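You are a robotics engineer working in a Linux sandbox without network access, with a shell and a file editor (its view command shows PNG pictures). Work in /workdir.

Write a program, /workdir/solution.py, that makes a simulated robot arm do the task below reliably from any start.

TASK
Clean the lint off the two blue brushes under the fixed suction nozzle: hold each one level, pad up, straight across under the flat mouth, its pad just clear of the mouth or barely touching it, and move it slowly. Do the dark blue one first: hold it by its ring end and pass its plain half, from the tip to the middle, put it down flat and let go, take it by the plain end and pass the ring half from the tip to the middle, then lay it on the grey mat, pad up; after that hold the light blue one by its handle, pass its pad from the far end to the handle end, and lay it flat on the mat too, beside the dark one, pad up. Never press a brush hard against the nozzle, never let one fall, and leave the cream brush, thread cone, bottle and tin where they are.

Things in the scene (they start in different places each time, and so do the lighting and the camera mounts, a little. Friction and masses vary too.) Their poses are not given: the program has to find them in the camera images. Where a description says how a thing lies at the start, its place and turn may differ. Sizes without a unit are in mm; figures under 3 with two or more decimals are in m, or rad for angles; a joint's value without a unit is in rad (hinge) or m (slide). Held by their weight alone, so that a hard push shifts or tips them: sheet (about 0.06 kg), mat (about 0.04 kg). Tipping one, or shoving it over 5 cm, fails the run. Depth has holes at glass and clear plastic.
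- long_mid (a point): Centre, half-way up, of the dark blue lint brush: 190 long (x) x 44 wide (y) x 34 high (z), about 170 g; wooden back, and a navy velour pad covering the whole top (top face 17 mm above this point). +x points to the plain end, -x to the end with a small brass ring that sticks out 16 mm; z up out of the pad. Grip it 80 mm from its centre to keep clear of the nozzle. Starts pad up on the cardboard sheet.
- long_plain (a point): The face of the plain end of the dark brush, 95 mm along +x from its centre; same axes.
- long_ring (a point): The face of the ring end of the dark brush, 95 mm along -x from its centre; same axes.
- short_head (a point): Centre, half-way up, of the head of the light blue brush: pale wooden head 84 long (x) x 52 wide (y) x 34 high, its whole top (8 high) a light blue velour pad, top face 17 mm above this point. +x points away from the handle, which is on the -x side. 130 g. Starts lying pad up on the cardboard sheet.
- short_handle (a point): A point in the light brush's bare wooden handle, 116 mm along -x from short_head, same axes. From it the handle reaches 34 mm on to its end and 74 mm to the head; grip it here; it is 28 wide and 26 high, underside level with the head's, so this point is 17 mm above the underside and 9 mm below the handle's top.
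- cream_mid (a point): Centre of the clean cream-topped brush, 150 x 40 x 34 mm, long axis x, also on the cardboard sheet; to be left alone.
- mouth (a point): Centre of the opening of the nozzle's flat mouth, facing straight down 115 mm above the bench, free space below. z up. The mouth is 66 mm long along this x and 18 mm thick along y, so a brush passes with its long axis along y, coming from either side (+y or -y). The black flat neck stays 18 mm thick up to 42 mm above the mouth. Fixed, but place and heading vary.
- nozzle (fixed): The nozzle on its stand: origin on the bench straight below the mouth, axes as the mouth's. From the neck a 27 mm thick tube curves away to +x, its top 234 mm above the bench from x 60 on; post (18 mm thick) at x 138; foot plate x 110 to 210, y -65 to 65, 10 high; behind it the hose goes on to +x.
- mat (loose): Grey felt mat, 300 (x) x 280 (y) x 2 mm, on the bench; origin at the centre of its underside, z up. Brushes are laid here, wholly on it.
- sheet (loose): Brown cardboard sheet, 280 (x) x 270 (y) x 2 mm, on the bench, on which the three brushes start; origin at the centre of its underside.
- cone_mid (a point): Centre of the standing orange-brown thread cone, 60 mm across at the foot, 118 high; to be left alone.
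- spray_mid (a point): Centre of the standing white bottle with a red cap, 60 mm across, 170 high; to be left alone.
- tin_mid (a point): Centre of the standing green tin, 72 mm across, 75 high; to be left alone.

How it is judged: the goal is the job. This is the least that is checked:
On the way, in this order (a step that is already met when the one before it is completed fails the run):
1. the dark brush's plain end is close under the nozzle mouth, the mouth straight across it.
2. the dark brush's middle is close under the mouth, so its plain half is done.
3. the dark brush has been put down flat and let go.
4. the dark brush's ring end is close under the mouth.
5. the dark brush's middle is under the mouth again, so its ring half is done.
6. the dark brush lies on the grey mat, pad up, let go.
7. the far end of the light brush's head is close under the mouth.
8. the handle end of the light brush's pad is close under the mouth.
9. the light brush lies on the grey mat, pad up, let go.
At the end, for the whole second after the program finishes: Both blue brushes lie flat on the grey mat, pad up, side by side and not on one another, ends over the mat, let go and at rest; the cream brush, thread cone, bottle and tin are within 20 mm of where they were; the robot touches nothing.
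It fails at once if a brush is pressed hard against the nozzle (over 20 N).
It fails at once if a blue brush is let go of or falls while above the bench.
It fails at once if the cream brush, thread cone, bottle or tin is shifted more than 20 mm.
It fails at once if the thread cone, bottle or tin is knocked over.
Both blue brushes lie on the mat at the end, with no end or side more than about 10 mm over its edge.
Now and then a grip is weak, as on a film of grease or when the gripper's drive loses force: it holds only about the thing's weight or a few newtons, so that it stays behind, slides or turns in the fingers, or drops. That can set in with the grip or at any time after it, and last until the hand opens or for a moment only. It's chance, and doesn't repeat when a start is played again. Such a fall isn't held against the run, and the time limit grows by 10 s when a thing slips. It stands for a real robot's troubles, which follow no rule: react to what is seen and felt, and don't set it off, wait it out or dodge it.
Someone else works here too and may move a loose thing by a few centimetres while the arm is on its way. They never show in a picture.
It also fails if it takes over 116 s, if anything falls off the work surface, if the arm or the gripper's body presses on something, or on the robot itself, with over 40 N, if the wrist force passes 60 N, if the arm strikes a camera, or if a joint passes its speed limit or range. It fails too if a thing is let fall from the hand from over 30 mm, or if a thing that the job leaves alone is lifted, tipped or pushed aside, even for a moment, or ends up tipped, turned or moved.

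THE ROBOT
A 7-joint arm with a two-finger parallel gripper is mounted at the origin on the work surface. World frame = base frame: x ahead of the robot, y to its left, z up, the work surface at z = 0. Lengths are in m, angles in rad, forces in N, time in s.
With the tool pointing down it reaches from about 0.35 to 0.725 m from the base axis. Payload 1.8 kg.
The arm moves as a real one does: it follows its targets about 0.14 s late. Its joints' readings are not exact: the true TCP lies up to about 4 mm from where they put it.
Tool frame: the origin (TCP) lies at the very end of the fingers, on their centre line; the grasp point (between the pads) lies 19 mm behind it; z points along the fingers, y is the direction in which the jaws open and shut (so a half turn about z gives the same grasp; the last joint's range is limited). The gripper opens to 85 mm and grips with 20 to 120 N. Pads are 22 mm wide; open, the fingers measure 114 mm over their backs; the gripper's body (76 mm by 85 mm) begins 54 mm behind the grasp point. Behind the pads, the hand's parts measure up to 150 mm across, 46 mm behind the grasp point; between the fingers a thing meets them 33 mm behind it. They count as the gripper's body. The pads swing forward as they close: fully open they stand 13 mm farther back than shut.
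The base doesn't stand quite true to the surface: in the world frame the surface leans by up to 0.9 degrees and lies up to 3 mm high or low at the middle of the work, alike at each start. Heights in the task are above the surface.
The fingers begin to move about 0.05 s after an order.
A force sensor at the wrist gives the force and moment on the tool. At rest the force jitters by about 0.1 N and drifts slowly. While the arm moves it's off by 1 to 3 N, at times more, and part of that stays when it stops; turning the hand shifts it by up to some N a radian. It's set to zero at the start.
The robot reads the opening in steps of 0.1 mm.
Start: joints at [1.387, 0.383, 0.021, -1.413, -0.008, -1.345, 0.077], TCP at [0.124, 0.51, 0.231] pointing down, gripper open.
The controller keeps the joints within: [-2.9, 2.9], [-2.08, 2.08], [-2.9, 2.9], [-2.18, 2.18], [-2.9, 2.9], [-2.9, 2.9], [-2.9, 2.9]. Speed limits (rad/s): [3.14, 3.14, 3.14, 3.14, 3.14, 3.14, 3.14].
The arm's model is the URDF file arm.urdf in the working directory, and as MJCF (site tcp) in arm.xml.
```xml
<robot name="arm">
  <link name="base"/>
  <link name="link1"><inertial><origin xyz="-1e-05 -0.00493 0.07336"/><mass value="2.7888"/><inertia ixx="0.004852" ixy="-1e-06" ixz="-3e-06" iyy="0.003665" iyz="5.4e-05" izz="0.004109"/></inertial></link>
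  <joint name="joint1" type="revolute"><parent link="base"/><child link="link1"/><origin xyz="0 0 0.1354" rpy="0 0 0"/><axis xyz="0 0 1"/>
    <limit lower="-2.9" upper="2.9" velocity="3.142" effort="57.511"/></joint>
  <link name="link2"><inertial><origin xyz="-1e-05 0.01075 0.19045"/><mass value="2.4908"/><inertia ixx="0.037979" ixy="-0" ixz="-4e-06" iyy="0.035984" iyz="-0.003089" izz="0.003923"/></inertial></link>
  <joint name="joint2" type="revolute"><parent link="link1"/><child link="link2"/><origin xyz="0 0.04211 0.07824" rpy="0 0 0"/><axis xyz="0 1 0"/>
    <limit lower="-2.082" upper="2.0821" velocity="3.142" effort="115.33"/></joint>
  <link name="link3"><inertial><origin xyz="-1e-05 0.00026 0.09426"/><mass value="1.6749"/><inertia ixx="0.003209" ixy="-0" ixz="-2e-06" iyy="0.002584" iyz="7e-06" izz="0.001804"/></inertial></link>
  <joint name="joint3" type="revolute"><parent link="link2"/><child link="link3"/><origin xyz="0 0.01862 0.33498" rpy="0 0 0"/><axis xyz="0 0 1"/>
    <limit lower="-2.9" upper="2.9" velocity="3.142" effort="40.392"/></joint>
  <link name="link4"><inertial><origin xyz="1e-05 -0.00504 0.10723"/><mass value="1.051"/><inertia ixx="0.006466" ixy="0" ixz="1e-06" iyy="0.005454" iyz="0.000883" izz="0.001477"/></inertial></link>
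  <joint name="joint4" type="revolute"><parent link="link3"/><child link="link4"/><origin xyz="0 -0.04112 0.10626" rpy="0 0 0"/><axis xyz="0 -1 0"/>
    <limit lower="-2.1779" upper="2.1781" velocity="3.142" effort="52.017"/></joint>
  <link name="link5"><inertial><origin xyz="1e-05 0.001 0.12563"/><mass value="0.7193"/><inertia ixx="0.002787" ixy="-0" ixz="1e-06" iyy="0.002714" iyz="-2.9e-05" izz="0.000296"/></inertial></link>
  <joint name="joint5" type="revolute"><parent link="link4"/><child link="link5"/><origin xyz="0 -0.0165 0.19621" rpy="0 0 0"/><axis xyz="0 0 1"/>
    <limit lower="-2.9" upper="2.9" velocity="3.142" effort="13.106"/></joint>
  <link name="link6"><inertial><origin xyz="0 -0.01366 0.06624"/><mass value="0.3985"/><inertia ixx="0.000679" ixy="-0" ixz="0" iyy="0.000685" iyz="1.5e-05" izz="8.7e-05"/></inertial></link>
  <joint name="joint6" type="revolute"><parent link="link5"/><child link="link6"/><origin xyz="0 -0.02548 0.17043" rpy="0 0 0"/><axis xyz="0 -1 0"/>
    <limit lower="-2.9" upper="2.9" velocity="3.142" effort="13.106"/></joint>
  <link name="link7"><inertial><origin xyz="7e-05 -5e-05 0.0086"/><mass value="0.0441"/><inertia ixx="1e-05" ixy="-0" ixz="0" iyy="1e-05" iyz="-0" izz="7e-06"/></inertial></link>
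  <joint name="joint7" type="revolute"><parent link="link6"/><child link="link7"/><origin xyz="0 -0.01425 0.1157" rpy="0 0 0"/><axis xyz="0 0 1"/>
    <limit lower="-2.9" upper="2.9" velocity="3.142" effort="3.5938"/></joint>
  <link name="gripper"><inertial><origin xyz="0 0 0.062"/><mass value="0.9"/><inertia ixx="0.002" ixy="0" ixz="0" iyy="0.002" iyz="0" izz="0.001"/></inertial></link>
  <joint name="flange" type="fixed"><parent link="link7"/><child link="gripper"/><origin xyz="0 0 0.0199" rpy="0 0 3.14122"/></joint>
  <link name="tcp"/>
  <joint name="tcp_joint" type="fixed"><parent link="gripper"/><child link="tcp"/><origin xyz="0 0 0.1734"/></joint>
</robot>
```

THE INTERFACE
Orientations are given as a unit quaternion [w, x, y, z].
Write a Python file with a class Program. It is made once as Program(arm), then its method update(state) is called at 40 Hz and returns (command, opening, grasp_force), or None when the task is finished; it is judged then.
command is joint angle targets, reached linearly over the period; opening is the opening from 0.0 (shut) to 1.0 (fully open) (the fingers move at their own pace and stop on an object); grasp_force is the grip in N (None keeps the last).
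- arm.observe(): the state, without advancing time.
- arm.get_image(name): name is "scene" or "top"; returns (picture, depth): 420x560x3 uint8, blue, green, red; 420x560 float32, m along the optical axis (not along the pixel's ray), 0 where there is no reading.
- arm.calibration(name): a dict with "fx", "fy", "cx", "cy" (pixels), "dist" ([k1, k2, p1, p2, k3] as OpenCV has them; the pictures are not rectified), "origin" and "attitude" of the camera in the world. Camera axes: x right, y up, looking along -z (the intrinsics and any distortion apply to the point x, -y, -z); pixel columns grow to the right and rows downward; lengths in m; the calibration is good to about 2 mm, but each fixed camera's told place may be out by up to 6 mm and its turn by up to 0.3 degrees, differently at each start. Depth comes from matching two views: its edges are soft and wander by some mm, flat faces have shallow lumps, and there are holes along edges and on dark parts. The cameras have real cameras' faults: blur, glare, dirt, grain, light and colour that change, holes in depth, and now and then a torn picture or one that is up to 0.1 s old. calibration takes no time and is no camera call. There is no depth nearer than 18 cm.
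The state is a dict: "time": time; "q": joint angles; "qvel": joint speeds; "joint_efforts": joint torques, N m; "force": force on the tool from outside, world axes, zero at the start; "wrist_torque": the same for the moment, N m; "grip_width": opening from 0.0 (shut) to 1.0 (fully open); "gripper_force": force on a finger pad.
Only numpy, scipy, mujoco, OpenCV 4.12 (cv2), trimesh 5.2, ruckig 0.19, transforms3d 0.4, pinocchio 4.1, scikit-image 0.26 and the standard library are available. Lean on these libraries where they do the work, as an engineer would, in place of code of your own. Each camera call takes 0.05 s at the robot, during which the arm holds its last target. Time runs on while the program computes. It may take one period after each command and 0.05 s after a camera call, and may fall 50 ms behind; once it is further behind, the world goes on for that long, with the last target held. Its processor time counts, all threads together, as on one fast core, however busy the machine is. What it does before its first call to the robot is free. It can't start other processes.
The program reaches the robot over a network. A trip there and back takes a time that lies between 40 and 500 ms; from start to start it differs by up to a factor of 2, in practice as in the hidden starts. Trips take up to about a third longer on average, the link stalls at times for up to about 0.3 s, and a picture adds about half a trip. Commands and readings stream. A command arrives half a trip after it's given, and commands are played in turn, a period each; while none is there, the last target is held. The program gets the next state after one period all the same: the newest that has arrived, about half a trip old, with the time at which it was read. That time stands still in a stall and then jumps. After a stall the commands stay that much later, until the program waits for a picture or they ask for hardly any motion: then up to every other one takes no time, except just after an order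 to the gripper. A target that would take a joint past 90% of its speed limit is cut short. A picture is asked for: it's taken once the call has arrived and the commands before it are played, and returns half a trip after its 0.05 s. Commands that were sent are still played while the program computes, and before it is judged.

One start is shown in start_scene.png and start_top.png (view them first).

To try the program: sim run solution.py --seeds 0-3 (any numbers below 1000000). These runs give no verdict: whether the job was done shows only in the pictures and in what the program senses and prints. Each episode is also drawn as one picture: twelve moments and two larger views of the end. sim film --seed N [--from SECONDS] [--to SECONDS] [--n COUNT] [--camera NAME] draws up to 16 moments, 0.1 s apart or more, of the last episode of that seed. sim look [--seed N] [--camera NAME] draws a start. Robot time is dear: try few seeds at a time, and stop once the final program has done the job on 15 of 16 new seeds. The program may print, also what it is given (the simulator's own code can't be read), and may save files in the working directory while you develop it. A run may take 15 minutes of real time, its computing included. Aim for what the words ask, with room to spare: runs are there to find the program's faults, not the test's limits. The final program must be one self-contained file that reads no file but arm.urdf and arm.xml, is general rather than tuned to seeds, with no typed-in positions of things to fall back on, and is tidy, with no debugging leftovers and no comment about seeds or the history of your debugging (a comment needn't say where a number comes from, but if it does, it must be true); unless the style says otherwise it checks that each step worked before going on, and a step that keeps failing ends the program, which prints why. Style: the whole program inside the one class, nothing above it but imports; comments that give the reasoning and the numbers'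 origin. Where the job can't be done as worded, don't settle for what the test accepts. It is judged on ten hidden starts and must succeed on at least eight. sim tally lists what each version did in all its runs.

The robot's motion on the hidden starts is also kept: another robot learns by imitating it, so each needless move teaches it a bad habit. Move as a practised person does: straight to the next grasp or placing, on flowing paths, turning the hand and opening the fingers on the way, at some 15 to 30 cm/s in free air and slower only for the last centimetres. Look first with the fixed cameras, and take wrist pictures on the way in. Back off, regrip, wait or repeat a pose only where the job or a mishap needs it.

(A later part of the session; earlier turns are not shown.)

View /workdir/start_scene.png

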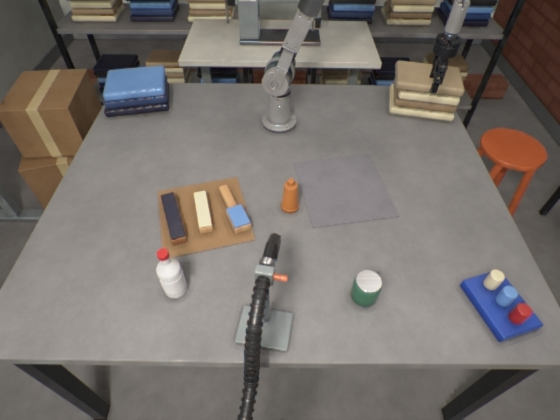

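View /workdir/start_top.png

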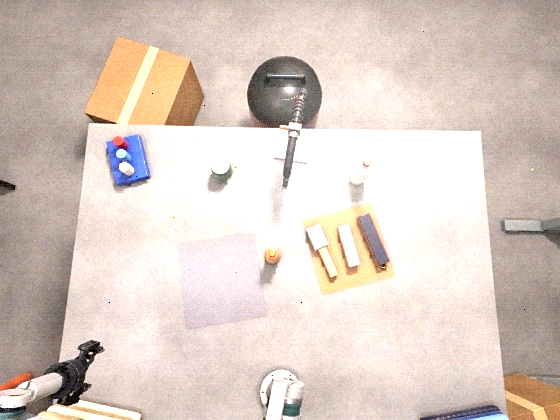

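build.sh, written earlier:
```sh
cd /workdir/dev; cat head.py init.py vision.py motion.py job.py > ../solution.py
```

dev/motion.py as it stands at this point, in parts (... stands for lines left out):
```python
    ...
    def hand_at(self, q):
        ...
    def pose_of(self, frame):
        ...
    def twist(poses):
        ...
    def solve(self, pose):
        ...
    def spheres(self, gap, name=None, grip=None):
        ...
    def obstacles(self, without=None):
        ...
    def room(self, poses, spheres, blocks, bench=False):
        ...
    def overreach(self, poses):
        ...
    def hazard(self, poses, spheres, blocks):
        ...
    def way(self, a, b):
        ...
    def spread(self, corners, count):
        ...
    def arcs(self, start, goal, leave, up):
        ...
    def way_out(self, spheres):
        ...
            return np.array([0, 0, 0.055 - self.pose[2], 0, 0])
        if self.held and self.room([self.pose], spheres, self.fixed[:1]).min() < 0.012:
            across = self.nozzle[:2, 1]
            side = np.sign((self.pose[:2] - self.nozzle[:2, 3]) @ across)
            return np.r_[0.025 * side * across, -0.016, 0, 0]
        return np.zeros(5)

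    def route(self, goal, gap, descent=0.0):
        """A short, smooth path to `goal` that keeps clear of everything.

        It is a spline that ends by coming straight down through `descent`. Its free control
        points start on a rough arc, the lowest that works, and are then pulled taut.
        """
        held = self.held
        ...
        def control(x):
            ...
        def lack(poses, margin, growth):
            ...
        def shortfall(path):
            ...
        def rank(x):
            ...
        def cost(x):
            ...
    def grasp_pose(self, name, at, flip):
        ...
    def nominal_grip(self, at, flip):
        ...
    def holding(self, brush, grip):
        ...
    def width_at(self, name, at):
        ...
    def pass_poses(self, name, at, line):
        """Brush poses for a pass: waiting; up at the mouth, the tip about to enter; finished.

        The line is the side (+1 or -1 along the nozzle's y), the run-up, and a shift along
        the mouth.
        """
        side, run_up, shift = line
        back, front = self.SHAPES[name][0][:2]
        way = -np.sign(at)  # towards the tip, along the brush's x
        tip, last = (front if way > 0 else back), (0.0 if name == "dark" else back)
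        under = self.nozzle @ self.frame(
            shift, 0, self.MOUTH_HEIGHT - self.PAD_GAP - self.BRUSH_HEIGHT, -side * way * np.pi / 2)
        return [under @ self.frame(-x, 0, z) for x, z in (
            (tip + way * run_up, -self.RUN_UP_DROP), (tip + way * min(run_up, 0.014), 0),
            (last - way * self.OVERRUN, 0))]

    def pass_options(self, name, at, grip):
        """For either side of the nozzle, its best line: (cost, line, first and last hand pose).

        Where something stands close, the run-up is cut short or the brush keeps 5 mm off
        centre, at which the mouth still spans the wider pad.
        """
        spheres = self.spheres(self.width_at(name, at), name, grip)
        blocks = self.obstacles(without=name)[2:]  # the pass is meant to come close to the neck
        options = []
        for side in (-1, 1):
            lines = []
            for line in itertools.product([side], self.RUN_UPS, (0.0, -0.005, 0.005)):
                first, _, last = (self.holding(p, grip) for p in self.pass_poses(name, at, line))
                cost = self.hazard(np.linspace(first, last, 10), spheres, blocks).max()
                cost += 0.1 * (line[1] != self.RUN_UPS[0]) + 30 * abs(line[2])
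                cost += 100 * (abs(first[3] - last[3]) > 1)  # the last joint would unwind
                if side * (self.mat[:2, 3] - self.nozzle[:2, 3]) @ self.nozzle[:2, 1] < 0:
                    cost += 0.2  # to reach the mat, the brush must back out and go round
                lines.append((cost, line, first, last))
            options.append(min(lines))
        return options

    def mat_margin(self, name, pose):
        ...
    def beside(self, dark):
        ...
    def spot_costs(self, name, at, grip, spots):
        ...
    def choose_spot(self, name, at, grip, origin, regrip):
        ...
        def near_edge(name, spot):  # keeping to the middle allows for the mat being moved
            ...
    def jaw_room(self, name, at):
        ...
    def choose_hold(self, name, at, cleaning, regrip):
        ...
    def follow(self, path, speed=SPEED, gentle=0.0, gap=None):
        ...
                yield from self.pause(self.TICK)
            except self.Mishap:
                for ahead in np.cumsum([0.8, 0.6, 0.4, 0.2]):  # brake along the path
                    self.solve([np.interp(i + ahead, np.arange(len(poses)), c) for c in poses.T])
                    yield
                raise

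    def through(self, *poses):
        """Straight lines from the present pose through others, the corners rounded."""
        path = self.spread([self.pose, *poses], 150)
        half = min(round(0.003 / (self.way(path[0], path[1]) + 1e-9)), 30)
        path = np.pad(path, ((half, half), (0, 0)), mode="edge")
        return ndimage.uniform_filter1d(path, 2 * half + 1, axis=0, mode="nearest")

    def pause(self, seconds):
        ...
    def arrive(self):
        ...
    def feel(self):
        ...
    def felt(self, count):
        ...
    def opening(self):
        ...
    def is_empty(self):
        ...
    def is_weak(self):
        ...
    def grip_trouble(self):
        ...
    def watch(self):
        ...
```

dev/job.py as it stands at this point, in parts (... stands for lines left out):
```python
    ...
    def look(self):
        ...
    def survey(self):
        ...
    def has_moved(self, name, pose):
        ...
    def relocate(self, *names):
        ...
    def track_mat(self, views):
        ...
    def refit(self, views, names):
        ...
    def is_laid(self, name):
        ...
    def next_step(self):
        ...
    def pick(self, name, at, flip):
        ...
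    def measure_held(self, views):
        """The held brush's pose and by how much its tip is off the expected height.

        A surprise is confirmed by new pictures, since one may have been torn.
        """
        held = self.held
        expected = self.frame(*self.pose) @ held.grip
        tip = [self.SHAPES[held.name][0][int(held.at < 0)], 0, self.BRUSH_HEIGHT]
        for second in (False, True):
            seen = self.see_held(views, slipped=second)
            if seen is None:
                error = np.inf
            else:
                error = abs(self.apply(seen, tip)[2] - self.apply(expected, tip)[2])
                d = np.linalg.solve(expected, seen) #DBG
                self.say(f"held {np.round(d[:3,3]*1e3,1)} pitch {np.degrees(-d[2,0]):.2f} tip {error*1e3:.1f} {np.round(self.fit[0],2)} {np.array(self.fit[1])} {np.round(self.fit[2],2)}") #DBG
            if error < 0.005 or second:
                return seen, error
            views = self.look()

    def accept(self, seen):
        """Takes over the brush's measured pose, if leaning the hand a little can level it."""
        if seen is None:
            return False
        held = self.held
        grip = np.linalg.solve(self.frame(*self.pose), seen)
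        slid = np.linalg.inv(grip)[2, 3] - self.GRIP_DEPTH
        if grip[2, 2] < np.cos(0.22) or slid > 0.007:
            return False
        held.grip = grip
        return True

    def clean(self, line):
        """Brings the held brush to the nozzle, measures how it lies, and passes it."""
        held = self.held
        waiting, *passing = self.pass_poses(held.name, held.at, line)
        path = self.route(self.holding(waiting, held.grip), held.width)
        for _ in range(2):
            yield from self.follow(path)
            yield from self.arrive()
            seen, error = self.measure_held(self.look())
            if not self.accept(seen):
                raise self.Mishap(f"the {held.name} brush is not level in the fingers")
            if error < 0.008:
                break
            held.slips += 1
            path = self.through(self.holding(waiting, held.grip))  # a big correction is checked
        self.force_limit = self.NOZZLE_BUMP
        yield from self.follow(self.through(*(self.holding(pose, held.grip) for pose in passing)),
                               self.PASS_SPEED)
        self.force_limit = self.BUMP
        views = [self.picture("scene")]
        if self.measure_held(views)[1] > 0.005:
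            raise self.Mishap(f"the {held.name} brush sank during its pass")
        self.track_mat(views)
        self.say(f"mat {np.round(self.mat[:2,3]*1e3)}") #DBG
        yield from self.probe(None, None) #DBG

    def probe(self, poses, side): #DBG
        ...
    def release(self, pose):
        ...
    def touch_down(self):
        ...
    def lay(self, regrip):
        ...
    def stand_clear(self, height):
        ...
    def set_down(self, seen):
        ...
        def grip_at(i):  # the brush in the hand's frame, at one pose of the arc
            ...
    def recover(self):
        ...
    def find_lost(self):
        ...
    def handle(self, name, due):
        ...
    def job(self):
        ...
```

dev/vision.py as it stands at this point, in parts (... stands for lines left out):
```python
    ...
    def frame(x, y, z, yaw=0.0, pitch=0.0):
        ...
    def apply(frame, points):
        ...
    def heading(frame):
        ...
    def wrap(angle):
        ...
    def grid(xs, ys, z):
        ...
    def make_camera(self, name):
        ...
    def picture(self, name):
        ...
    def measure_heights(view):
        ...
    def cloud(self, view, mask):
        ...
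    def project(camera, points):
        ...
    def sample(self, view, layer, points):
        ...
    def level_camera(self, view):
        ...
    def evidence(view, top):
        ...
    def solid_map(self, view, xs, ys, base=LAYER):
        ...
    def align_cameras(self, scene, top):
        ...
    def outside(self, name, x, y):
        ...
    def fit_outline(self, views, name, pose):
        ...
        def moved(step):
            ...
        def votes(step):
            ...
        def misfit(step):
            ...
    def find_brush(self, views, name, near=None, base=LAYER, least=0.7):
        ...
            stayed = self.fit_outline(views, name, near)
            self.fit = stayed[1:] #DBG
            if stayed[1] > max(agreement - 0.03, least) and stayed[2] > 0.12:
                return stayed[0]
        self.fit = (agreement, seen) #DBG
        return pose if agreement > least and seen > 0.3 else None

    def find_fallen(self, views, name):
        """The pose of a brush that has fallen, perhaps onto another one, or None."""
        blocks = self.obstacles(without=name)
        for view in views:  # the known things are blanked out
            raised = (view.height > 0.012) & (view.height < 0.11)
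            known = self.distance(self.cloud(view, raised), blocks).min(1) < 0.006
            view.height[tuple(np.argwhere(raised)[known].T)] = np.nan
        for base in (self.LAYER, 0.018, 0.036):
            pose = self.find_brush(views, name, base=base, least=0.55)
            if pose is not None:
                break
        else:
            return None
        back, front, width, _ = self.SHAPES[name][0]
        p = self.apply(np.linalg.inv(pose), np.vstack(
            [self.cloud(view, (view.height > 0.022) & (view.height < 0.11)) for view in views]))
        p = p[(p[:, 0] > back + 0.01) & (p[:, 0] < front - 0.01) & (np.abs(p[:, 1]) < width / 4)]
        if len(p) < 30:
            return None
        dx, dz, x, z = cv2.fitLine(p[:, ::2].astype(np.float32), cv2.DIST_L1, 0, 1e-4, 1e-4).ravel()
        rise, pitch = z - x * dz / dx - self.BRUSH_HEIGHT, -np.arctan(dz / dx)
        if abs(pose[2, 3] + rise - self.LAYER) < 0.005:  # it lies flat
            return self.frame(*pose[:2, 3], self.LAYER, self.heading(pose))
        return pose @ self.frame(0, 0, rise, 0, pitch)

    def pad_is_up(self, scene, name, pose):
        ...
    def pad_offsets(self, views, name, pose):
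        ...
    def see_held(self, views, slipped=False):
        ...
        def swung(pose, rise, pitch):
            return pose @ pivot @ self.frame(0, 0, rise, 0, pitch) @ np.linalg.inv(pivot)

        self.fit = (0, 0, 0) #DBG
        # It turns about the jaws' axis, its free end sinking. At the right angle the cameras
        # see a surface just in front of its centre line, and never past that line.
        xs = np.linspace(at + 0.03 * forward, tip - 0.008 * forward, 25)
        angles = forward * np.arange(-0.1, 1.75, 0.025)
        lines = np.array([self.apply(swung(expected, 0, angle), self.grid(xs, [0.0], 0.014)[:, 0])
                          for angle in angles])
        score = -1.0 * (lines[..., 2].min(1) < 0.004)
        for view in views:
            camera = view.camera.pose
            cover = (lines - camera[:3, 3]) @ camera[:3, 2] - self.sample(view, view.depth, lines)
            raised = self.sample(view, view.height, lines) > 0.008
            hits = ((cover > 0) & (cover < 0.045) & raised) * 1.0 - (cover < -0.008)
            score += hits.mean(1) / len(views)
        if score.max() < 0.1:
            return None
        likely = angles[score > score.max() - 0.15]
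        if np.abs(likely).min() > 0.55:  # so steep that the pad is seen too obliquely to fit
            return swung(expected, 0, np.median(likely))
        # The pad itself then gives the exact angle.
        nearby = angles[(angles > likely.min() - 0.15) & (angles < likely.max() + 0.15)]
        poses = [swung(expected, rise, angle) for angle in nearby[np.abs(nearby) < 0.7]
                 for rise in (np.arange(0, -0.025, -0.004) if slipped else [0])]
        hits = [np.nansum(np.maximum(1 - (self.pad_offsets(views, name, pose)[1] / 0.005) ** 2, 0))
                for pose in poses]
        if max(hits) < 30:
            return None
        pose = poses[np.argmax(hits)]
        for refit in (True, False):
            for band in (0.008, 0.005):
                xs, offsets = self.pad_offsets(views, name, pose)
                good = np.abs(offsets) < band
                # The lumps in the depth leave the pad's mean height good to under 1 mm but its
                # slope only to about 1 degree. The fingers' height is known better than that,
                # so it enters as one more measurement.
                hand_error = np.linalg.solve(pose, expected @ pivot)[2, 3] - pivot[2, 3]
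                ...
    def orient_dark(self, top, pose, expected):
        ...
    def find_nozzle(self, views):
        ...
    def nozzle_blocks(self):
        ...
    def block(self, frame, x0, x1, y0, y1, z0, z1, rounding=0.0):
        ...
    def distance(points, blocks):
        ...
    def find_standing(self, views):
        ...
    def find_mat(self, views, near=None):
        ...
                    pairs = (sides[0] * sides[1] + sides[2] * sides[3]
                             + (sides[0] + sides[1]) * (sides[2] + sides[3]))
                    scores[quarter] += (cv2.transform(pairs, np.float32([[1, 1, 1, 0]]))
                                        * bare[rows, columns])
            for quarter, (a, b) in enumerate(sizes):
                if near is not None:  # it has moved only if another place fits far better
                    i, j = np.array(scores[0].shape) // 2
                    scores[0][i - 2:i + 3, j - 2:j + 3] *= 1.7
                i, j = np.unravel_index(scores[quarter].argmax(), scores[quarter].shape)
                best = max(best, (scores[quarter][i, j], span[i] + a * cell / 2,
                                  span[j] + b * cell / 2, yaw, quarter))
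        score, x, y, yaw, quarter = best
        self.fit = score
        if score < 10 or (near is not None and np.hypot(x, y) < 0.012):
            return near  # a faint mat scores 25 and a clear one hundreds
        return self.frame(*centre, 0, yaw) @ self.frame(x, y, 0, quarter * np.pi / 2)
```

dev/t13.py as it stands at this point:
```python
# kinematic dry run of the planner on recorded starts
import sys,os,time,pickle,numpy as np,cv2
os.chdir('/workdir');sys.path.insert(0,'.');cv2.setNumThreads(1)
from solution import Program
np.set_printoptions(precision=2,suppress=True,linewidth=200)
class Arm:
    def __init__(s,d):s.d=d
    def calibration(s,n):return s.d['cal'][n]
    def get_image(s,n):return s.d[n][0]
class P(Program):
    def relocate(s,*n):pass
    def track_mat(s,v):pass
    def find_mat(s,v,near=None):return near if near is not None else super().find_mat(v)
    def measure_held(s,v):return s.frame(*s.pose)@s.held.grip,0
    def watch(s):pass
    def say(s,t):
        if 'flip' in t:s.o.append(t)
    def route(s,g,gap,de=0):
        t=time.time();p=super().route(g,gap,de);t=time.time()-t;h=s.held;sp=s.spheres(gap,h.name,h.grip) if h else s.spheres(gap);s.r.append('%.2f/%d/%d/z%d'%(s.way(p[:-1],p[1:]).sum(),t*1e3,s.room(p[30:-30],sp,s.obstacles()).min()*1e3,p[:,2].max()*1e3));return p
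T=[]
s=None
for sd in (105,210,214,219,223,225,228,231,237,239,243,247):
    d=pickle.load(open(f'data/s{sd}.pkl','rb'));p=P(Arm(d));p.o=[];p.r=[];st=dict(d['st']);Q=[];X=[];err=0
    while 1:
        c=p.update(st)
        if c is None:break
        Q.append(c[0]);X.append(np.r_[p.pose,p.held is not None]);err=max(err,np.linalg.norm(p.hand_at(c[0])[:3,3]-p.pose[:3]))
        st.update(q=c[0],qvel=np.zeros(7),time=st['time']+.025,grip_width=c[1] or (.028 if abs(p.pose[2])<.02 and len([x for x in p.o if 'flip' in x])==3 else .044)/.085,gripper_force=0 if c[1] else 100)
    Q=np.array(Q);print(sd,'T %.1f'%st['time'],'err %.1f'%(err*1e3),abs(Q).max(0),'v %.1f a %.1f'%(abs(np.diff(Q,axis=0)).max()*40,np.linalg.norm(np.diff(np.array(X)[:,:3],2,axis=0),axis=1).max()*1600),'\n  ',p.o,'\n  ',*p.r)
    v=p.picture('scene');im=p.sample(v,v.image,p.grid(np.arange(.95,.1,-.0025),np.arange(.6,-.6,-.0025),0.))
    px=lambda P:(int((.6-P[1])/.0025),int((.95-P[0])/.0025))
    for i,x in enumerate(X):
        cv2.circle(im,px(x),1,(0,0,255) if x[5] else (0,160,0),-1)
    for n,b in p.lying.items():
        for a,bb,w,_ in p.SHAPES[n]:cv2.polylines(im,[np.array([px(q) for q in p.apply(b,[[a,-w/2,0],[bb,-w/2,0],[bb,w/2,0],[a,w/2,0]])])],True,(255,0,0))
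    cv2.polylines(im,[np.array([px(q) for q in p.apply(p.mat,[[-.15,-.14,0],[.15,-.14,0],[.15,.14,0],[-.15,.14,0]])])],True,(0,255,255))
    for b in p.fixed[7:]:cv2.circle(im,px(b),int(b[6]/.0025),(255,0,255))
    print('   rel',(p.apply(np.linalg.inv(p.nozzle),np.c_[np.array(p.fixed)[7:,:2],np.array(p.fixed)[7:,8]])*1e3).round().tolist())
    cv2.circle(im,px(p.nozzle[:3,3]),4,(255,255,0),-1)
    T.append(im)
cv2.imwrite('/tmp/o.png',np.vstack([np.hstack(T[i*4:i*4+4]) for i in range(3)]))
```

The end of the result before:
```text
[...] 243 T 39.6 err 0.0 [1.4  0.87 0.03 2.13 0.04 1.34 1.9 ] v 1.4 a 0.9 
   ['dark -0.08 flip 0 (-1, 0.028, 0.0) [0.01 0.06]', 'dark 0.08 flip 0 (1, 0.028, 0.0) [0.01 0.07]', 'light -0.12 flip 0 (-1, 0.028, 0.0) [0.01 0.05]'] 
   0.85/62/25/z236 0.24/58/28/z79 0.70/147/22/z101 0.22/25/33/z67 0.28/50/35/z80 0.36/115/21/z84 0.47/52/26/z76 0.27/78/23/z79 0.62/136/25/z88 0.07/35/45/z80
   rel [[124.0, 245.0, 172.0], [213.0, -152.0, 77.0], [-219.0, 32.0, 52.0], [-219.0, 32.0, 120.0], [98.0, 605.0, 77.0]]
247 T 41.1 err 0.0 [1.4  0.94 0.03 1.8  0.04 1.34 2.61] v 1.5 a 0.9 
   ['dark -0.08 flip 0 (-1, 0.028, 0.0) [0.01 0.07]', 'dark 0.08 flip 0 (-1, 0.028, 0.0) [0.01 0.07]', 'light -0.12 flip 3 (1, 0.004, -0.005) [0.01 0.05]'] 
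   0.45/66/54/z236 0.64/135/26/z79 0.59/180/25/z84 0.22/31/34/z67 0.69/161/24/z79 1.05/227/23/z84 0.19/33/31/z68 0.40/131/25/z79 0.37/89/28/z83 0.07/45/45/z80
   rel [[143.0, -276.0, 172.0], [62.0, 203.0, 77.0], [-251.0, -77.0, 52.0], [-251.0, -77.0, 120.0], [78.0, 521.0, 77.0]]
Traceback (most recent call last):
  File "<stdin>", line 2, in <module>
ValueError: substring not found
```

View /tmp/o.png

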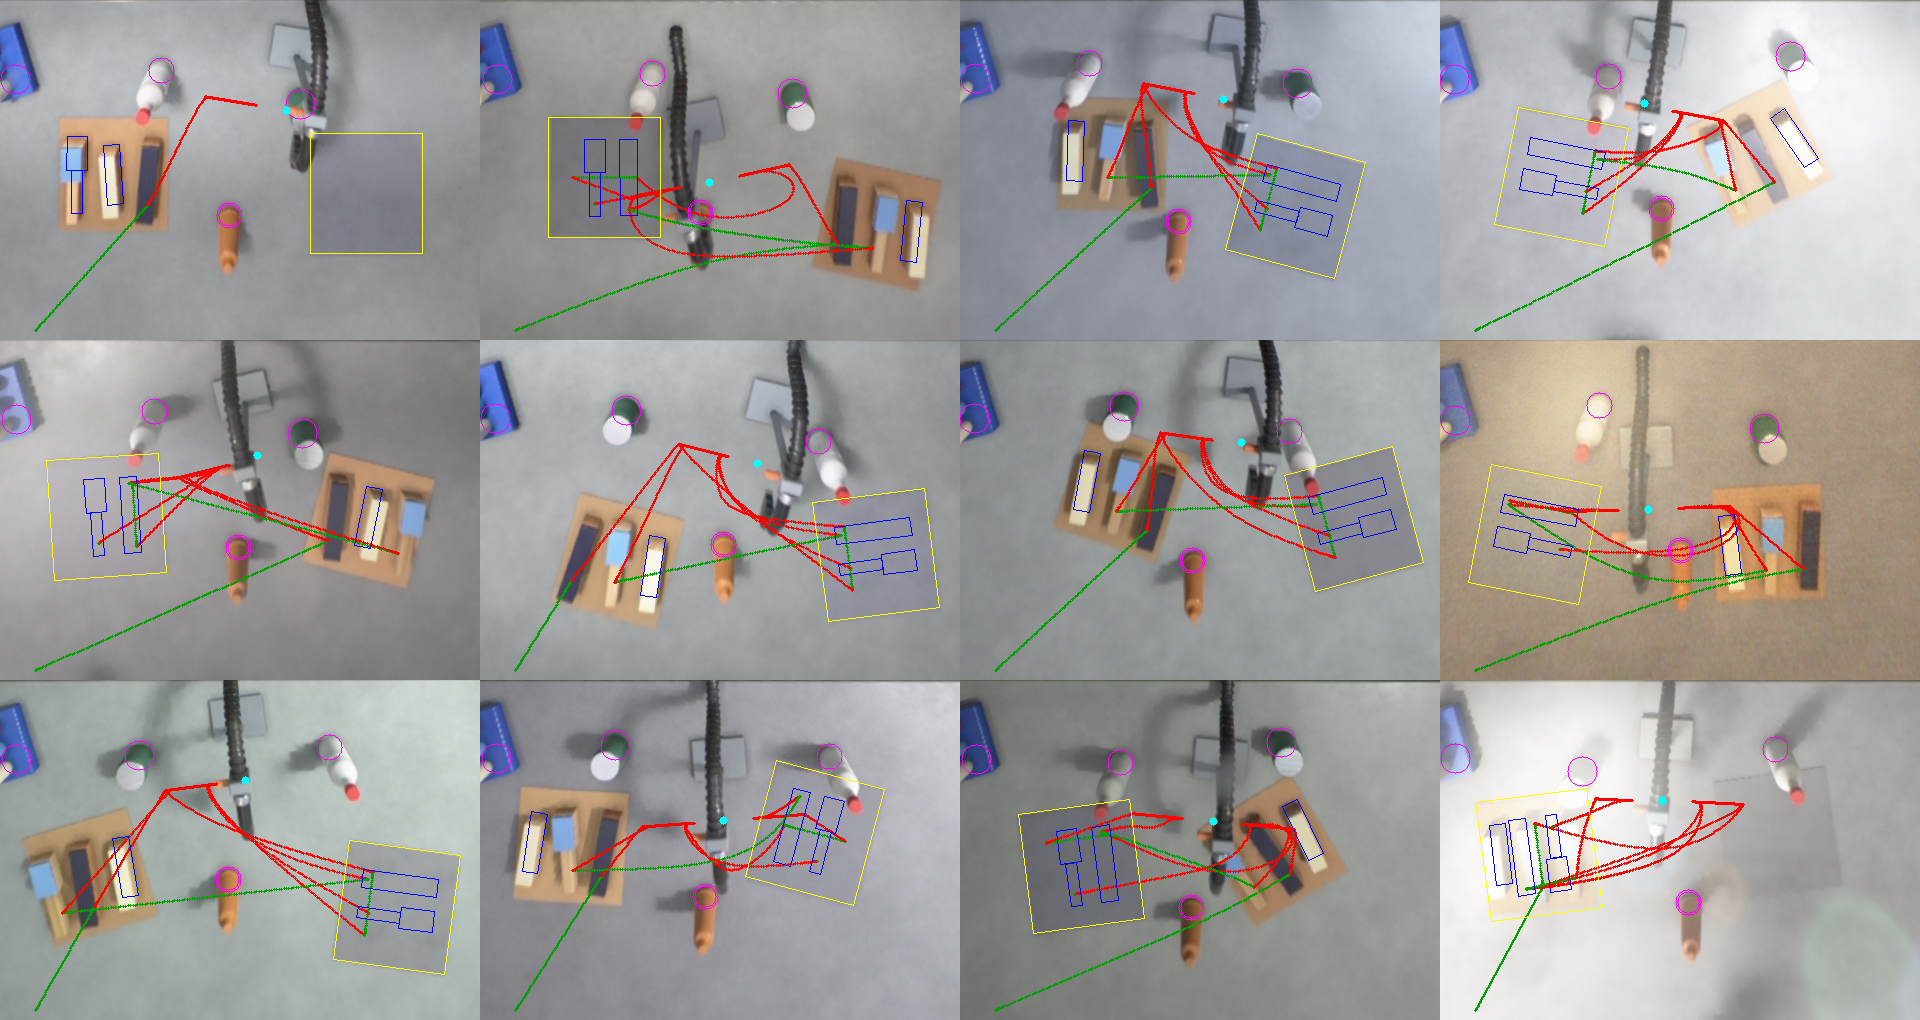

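```bash
cd /workdir; grep -ln "RUN_UPS =" dev/head.py dev/init.py
python - <<'P'
def edit(p,*pairs):
    s=open(p).read()
    for a,b in pairs:
        assert s.count(a)==1,(p,a,s.count(a))
        s=s.replace(a,b)
    open(p,'w').write(s)
s=open('dev/init.py').read()
edit('dev/init.py',(s[s.index("    RUN_UPS ="):s.index("    OVERRUN")],'''    # Where a brush waits while its pad's height is measured: the tip's distance from the mouth's
    # centre, the height against the pass, and the distance by which it is at the pass's height.
    # The first is the rule; the second is for a cramped place, the third for one over the tin.
    RUN_UPS = ((0.028, -0.005, 0.014), (0.004, -0.005, 0.004), (0.030, 0.015, 0.024))
'''))
edit('dev/motion.py',('''        side, run_up, shift = line
''','''        side, (distance, height, entry), shift = line
'''),('''            (tip + way * run_up, -self.RUN_UP_DROP), (tip + way * min(run_up, 0.014), 0),
            (last - way * self.OVERRUN, 0))]''','''            (tip + way * distance, height), (tip + way * entry, 0), (last - way * self.OVERRUN, 0))]'''),
("waiting; up at the mouth, the tip about to enter; finished.","waiting; at the mouth, the tip about to enter; finished."),
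('''                first, _, last = (self.holding(p, grip) for p in self.pass_poses(name, at, line))
                cost = self.hazard(np.linspace(first, last, 10), spheres, blocks).max()
''','''                first, entry, last = (self.holding(pose, grip)
                                      for pose in self.pass_poses(name, at, line))
                hazard = self.hazard([first, *np.linspace(entry, last, 9)], spheres, blocks)
                cost = hazard[0] + hazard[1:].max()
'''),("the run-up is cut short or the brush","another run-up is used or the brush"),
('''    def route(self, goal''','''    def route(self, goal'''),
('''    def through(self, *poses):''','''    def slip_out(self):
        """Frees a brush that has no room to drop away from the mouth, as the tin stands below.

        It slides out level, backwards or towards the base, and then rises clear of the tin.
        """
        held = self.held
        spheres = self.spheres(held.width, held.name, held.grip)
        leave, others = self.way_out(spheres), self.obstacles()[2:]
        now, dropped = self.room([self.pose, self.pose + leave], spheres, others).min(1)
        if leave[2] >= 0 or dropped > min(now - 0.002, 0.004):
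            return
        ways = []
        for step in (leave[:2] / np.linalg.norm(leave[:2]), -self.nozzle[:2, 0]):
            poses = self.pose + np.outer(np.arange(40) * 0.005, [*step, 0, 0, 0])
            end = np.argmax(self.room(poses, spheres, self.fixed[:1]).min(1) > 0.018)
            risen = poses[end] + [0, 0, 0.018, 0, 0]
            hazard = self.hazard([*poses[:end + 1], risen], spheres, others)
            ways.append((hazard.max() + hazard[-1] + 0.005 * end, len(ways), poses[end], risen))
        yield from self.follow(self.through(*min(ways)[2:]), 2 * self.PASS_SPEED)

    def through(self, *poses):'''))
edit('dev/job.py',('''        waiting, *passing = self.pass_poses(held.name, held.at, line)
''','''        waiting, *passing = self.pass_poses(held.name, held.at, line)
        yield from self.slip_out()
'''),('''        held = self.held
        _, goal, spot = self.choose_spot''','''        held = self.held
        yield from self.slip_out()
        _, goal, spot = self.choose_spot'''))
edit('dev/vision.py',('''    def find_fallen(self, views, name):
        """The pose of a brush that has fallen, perhaps onto another one, or None."""
        blocks = self.obstacles(without=name)
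        for view in views:  # the known things are blanked out
            raised = (view.height > 0.012) & (view.height < 0.11)
            known = self.distance(self.cloud(view, raised), blocks).min(1) < 0.006
            view.height[tuple(np.argwhere(raised)[known].T)] = np.nan
''','''    def blank(self, views, blocks, low, high):
        """Turns what is seen of known things, between two heights, into holes."""
        for view in views:
            raised = (view.height > low) & (view.height < high)
            known = self.distance(self.cloud(view, raised), blocks).min(1) < 0.006
            view.height[tuple(np.argwhere(raised)[known].T)] = np.nan

    def find_fallen(self, views, name):
        """The pose of a brush that has fallen, perhaps onto another one, or None."""
        self.blank(views, self.obstacles(without=name), 0.012, 0.11)
'''),('''        pose = poses[np.argmax(hits)]
''','''        pose = poses[np.argmax(hits)]
        self.blank(views, self.fixed, 0.05, 0.09)  # the tin's top would draw the outline to it
'''),('''                    scores[0][i - 2:i + 3, j - 2:j + 3] *= 1.7
''','''                    scores[0][i - 2:i + 3, j - 2:j + 3] *= 1.7
                else:  # in glare the sheet pales and looks like the mat, but has the brushes on it
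                    for pose in self.lying.values():
                        x, y, _ = np.linalg.solve(self.frame(*centre, 0, yaw), pose)[:3, 3] / cell
                        cv2.circle(scores[quarter], (round(y + half - b / 2),
                                                     round(x + half - a / 2)), 35, 0, -1)
'''))
P
sh dev/build.sh; sed -i "s/    v=p.picture('scene');im/    v=p.picture('scene');p.find_mat.__func__;Program.find_mat(p,p.look()) if 0 else 0;im/" dev/t13.py; python dev/t13.py | grep -v rel
```

View /tmp/o.png

```text
dev/init.py
105 T 43.9 err 0.0 [1.4  0.91 0.03 1.83 0.04 1.36 1.92] v 0.8 a 0.9 
   ['dark -0.08 flip 0 (1, (0.028, -0.005, 0.014), 0.0) [0.01 0.06]', 'dark 0.08 flip 0 (-1, (0.03, 0.015, 0.024), 0.0) [0.01 0.07]', 'light -0.12 flip 0 (1, (0.028, -0.005, 0.014), 0.0) [0.01 0.05]'] 
   0.52/52/55/z236 0.46/65/36/z81 0.29/99/26/z106 0.22/35/33/z67 0.20/91/16/z102 0.28/103/26/z101 0.90/53/26/z86 0.56/37/27/z80 0.33/59/26/z102 0.07/29/45/z80
210 T 42.9 err 0.0 [1.4  0.8  0.03 2.15 0.04 1.34 2.54] v 1.2 a 0.9 
   ['dark -0.08 flip 0 (-1, (0.028, -0.005, 0.014), 0.0) [0.01 0.07]', 'dark 0.08 flip 0 (1, (0.028, -0.005, 0.014), 0.005) [0.01 0.07]', 'light -0.12 flip 0 (1, (0.028, -0.005, 0.014), 0.005) [0.01 0.05]'] 
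   0.90/78/75/z236 0.44/46/35/z79 0.76/256/22/z204 0.22/23/34/z67 0.21/43/28/z80 0.33/112/26/z83 0.91/72/24/z147 0.82/239/23/z177 0.38/72/25/z83 0.07/29/45/z80
214 T 40.2 err 0.0 [1.4  1.04 0.03 2.1  0.03 1.44 2.01] v 1.2 a 0.9 
   ['dark -0.08 flip 0 (1, (0.028, -0.005, 0.014), 0.0) [0.01 0.07]', 'dark 0.08 flip 0 (1, (0.028, -0.005, 0.014), 0.0) [0.01 0.07]', 'light -0.12 flip 0 (1, (0.028, -0.005, 0.014), 0.0) [0.01 0.05]'] 
   0.60/41/43/z236 0.46/56/29/z79 0.53/111/26/z83 0.22/23/34/z67 0.54/137/25/z79 0.40/118/25/z84 0.53/24/35/z67 0.42/38/33/z79 0.44/114/25/z84 0.07/34/45/z80
219 T 39.1 err 0.0 [1.4  0.81 0.03 2.09 0.04 1.34 2.56] v 1.4 a 0.9 
   ['dark -0.08 flip 0 (-1, (0.028, -0.005, 0.014), -0.005) [0.01 0.07]', 'dark 0.08 flip 0 (-1, (0.028, -0.005, 0.014), -0.005) [0.01 0.07]', 'light -0.12 flip 3 (-1, (0.028, -0.005, 0.014), -0.005) [0.01 0.05]'] 
   0.87/75/26/z236 0.30/66/33/z80 0.51/203/26/z84 0.22/36/33/z67 0.48/124/25/z79 0.33/109/21/z84 0.45/67/26/z89 0.30/43/31/z79 0.38/96/23/z84 0.07/34/45/z80
223 T 42.1 err 0.0 [1.4  0.85 0.03 2.15 0.04 1.34 1.7 ] v 1.6 a 0.9 
   ['dark -0.08 flip 0 (1, (0.028, -0.005, 0.014), -0.005) [0.01 0.07]', 'dark 0.08 flip 0 (1, (0.028, -0.005, 0.014), -0.005) [0.01 0.07]', 'light -0.12 flip 0 (1, (0.028, -0.005, 0.014), -0.005) [0.01 0.05]'] 
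   0.86/54/26/z236 0.51/121/25/z79 0.44/908/29/z83 0.22/36/34/z68 0.37/83/34/z79 0.44/980/26/z84 0.74/40/29/z67 0.65/106/26/z79 0.50/92/27/z83 0.07/48/45/z80
225 T 42.1 err 0.0 [1.4  0.87 0.03 2.01 0.04 1.34 2.03] v 1.3 a 0.9 
   ['dark -0.08 flip 3 (1, (0.028, -0.005, 0.014), 0.0) [0.01 0.07]', 'dark 0.08 flip 3 (1, (0.028, -0.005, 0.014), 0.0) [0.01 0.07]', 'light -0.12 flip 0 (1, (0.028, -0.005, 0.014), 0.0) [0.01 0.05]'] 
   0.41/63/59/z236 0.55/72/27/z80 0.55/187/24/z94 0.22/31/33/z68 0.71/139/26/z79 0.49/213/24/z83 0.70/100/25/z144 0.52/53/33/z79 0.54/175/25/z83 0.07/47/45/z80
228 T 40.9 err 0.0 [1.4  0.95 0.03 1.87 0.03 1.34 2.46] v 1.2 a 0.9 
   ['dark -0.08 flip 3 (1, (0.028, -0.005, 0.014), -0.005) [0.01 0.07]', 'dark 0.08 flip 3 (1, (0.028, -0.005, 0.014), -0.005) [0.01 0.07]', 'light -0.12 flip 0 (1, (0.028, -0.005, 0.014), -0.005) [0.01 0.05]'] 
   0.61/45/69/z236 0.39/57/30/z79 0.50/179/25/z83 0.22/32/34/z67 0.70/223/26/z79 0.45/77/26/z84 0.58/25/39/z67 0.39/36/35/z79 0.50/101/25/z83 0.07/30/45/z80
231 T 42.3 err 0.0 [1.4  0.94 0.03 2.15 0.04 1.34 1.77] v 1.1 a 0.9 
   ['dark -0.08 flip 0 (-1, (0.028, -0.005, 0.014), 0.0) [0.01 0.07]', 'dark 0.08 flip 0 (1, (0.028, -0.005, 0.014), 0.0) [0.01 0.07]', 'light -0.12 flip 0 (-1, (0.028, -0.005, 0.014), 0.0) [0.01 0.05]'] 
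   0.92/80/66/z236 0.41/75/28/z79 0.75/517/22/z168 0.22/43/34/z67 0.21/74/29/z80 0.32/157/29/z84 0.79/105/23/z106 0.38/59/32/z79 0.74/349/23/z171 0.07/51/45/z80
237 T 43.4 err 0.0 [1.4  0.88 0.03 1.99 0.04 1.34 1.98] v 1.2 a 0.9 
   ['dark -0.08 flip 0 (1, (0.028, -0.005, 0.014), 0.0) [0.01 0.07]', 'dark 0.08 flip 0 (1, (0.028, -0.005, 0.014), 0.0) [0.01 0.07]', 'light -0.12 flip 0 (1, (0.028, -0.005, 0.014), 0.0) [0.01 0.05]'] 
   0.40/41/53/z236 0.48/47/28/z80 0.65/102/26/z84 0.22/31/33/z67 0.69/92/26/z79 0.55/122/25/z83 0.87/52/25/z144 0.54/40/34/z80 0.59/98/25/z83 0.07/30/45/z80
239 T 38.0 err 0.0 [1.4  0.92 0.03 1.8  0.04 1.34 1.9 ] v 1.5 a 0.9 
   ['dark -0.08 flip 0 (1, (0.028, -0.005, 0.014), 0.0) [0.01 0.06]', 'dark 0.08 flip 0 (-1, (0.028, -0.005, 0.014), 0.0) [0.01 0.07]', 'light -0.12 flip 0 (1, (0.028, -0.005, 0.014), 0.0) [0.01 0.05]'] 
   0.51/38/56/z236 0.32/49/35/z79 0.47/177/20/z108 0.22/26/34/z67 0.19/46/26/z79 0.30/82/27/z84 0.71/70/24/z125 0.39/58/43/z80 0.51/161/23/z83 0.07/46/45/z80
243 T 39.6 err 0.0 [1.4  0.87 0.03 2.13 0.04 1.34 1.9 ] v 1.4 a 0.9 
   ['dark -0.08 flip 0 (-1, (0.028, -0.005, 0.014), 0.0) [0.01 0.06]', 'dark 0.08 flip 0 (1, (0.028, -0.005, 0.014), 0.0) [0.01 0.07]', 'light -0.12 flip 0 (-1, (0.028, -0.005, 0.014), 0.0) [0.01 0.05]'] 
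   0.85/56/25/z236 0.24/54/28/z79 0.70/137/22/z101 0.22/33/33/z67 0.28/62/35/z80 0.36/116/21/z84 0.47/46/26/z76 0.27/69/23/z79 0.62/123/25/z88 0.07/29/45/z80
247 T 43.5 err 0.0 [1.4  0.78 0.03 2.   0.04 1.34 1.7 ] v 1.4 a 0.9 
   ['dark -0.08 flip 0 (-1, (0.028, -0.005, 0.014), 0.0) [0.01 0.07]', 'dark 0.08 flip 0 (-1, (0.028, -0.005, 0.014), 0.0) [0.01 0.07]', 'light -0.12 flip 0 (-1, (0.028, -0.005, 0.014), 0.0) [0.01 0.05]'] 
   0.45/42/54/z236 0.64/92/26/z79 0.71/81/31/z84 0.22/26/33/z67 0.48/52/50/z80 0.64/97/24/z83 0.71/116/24/z146 0.56/104/26/z79 0.71/84/25/z83 0.07/34/45/z80
```

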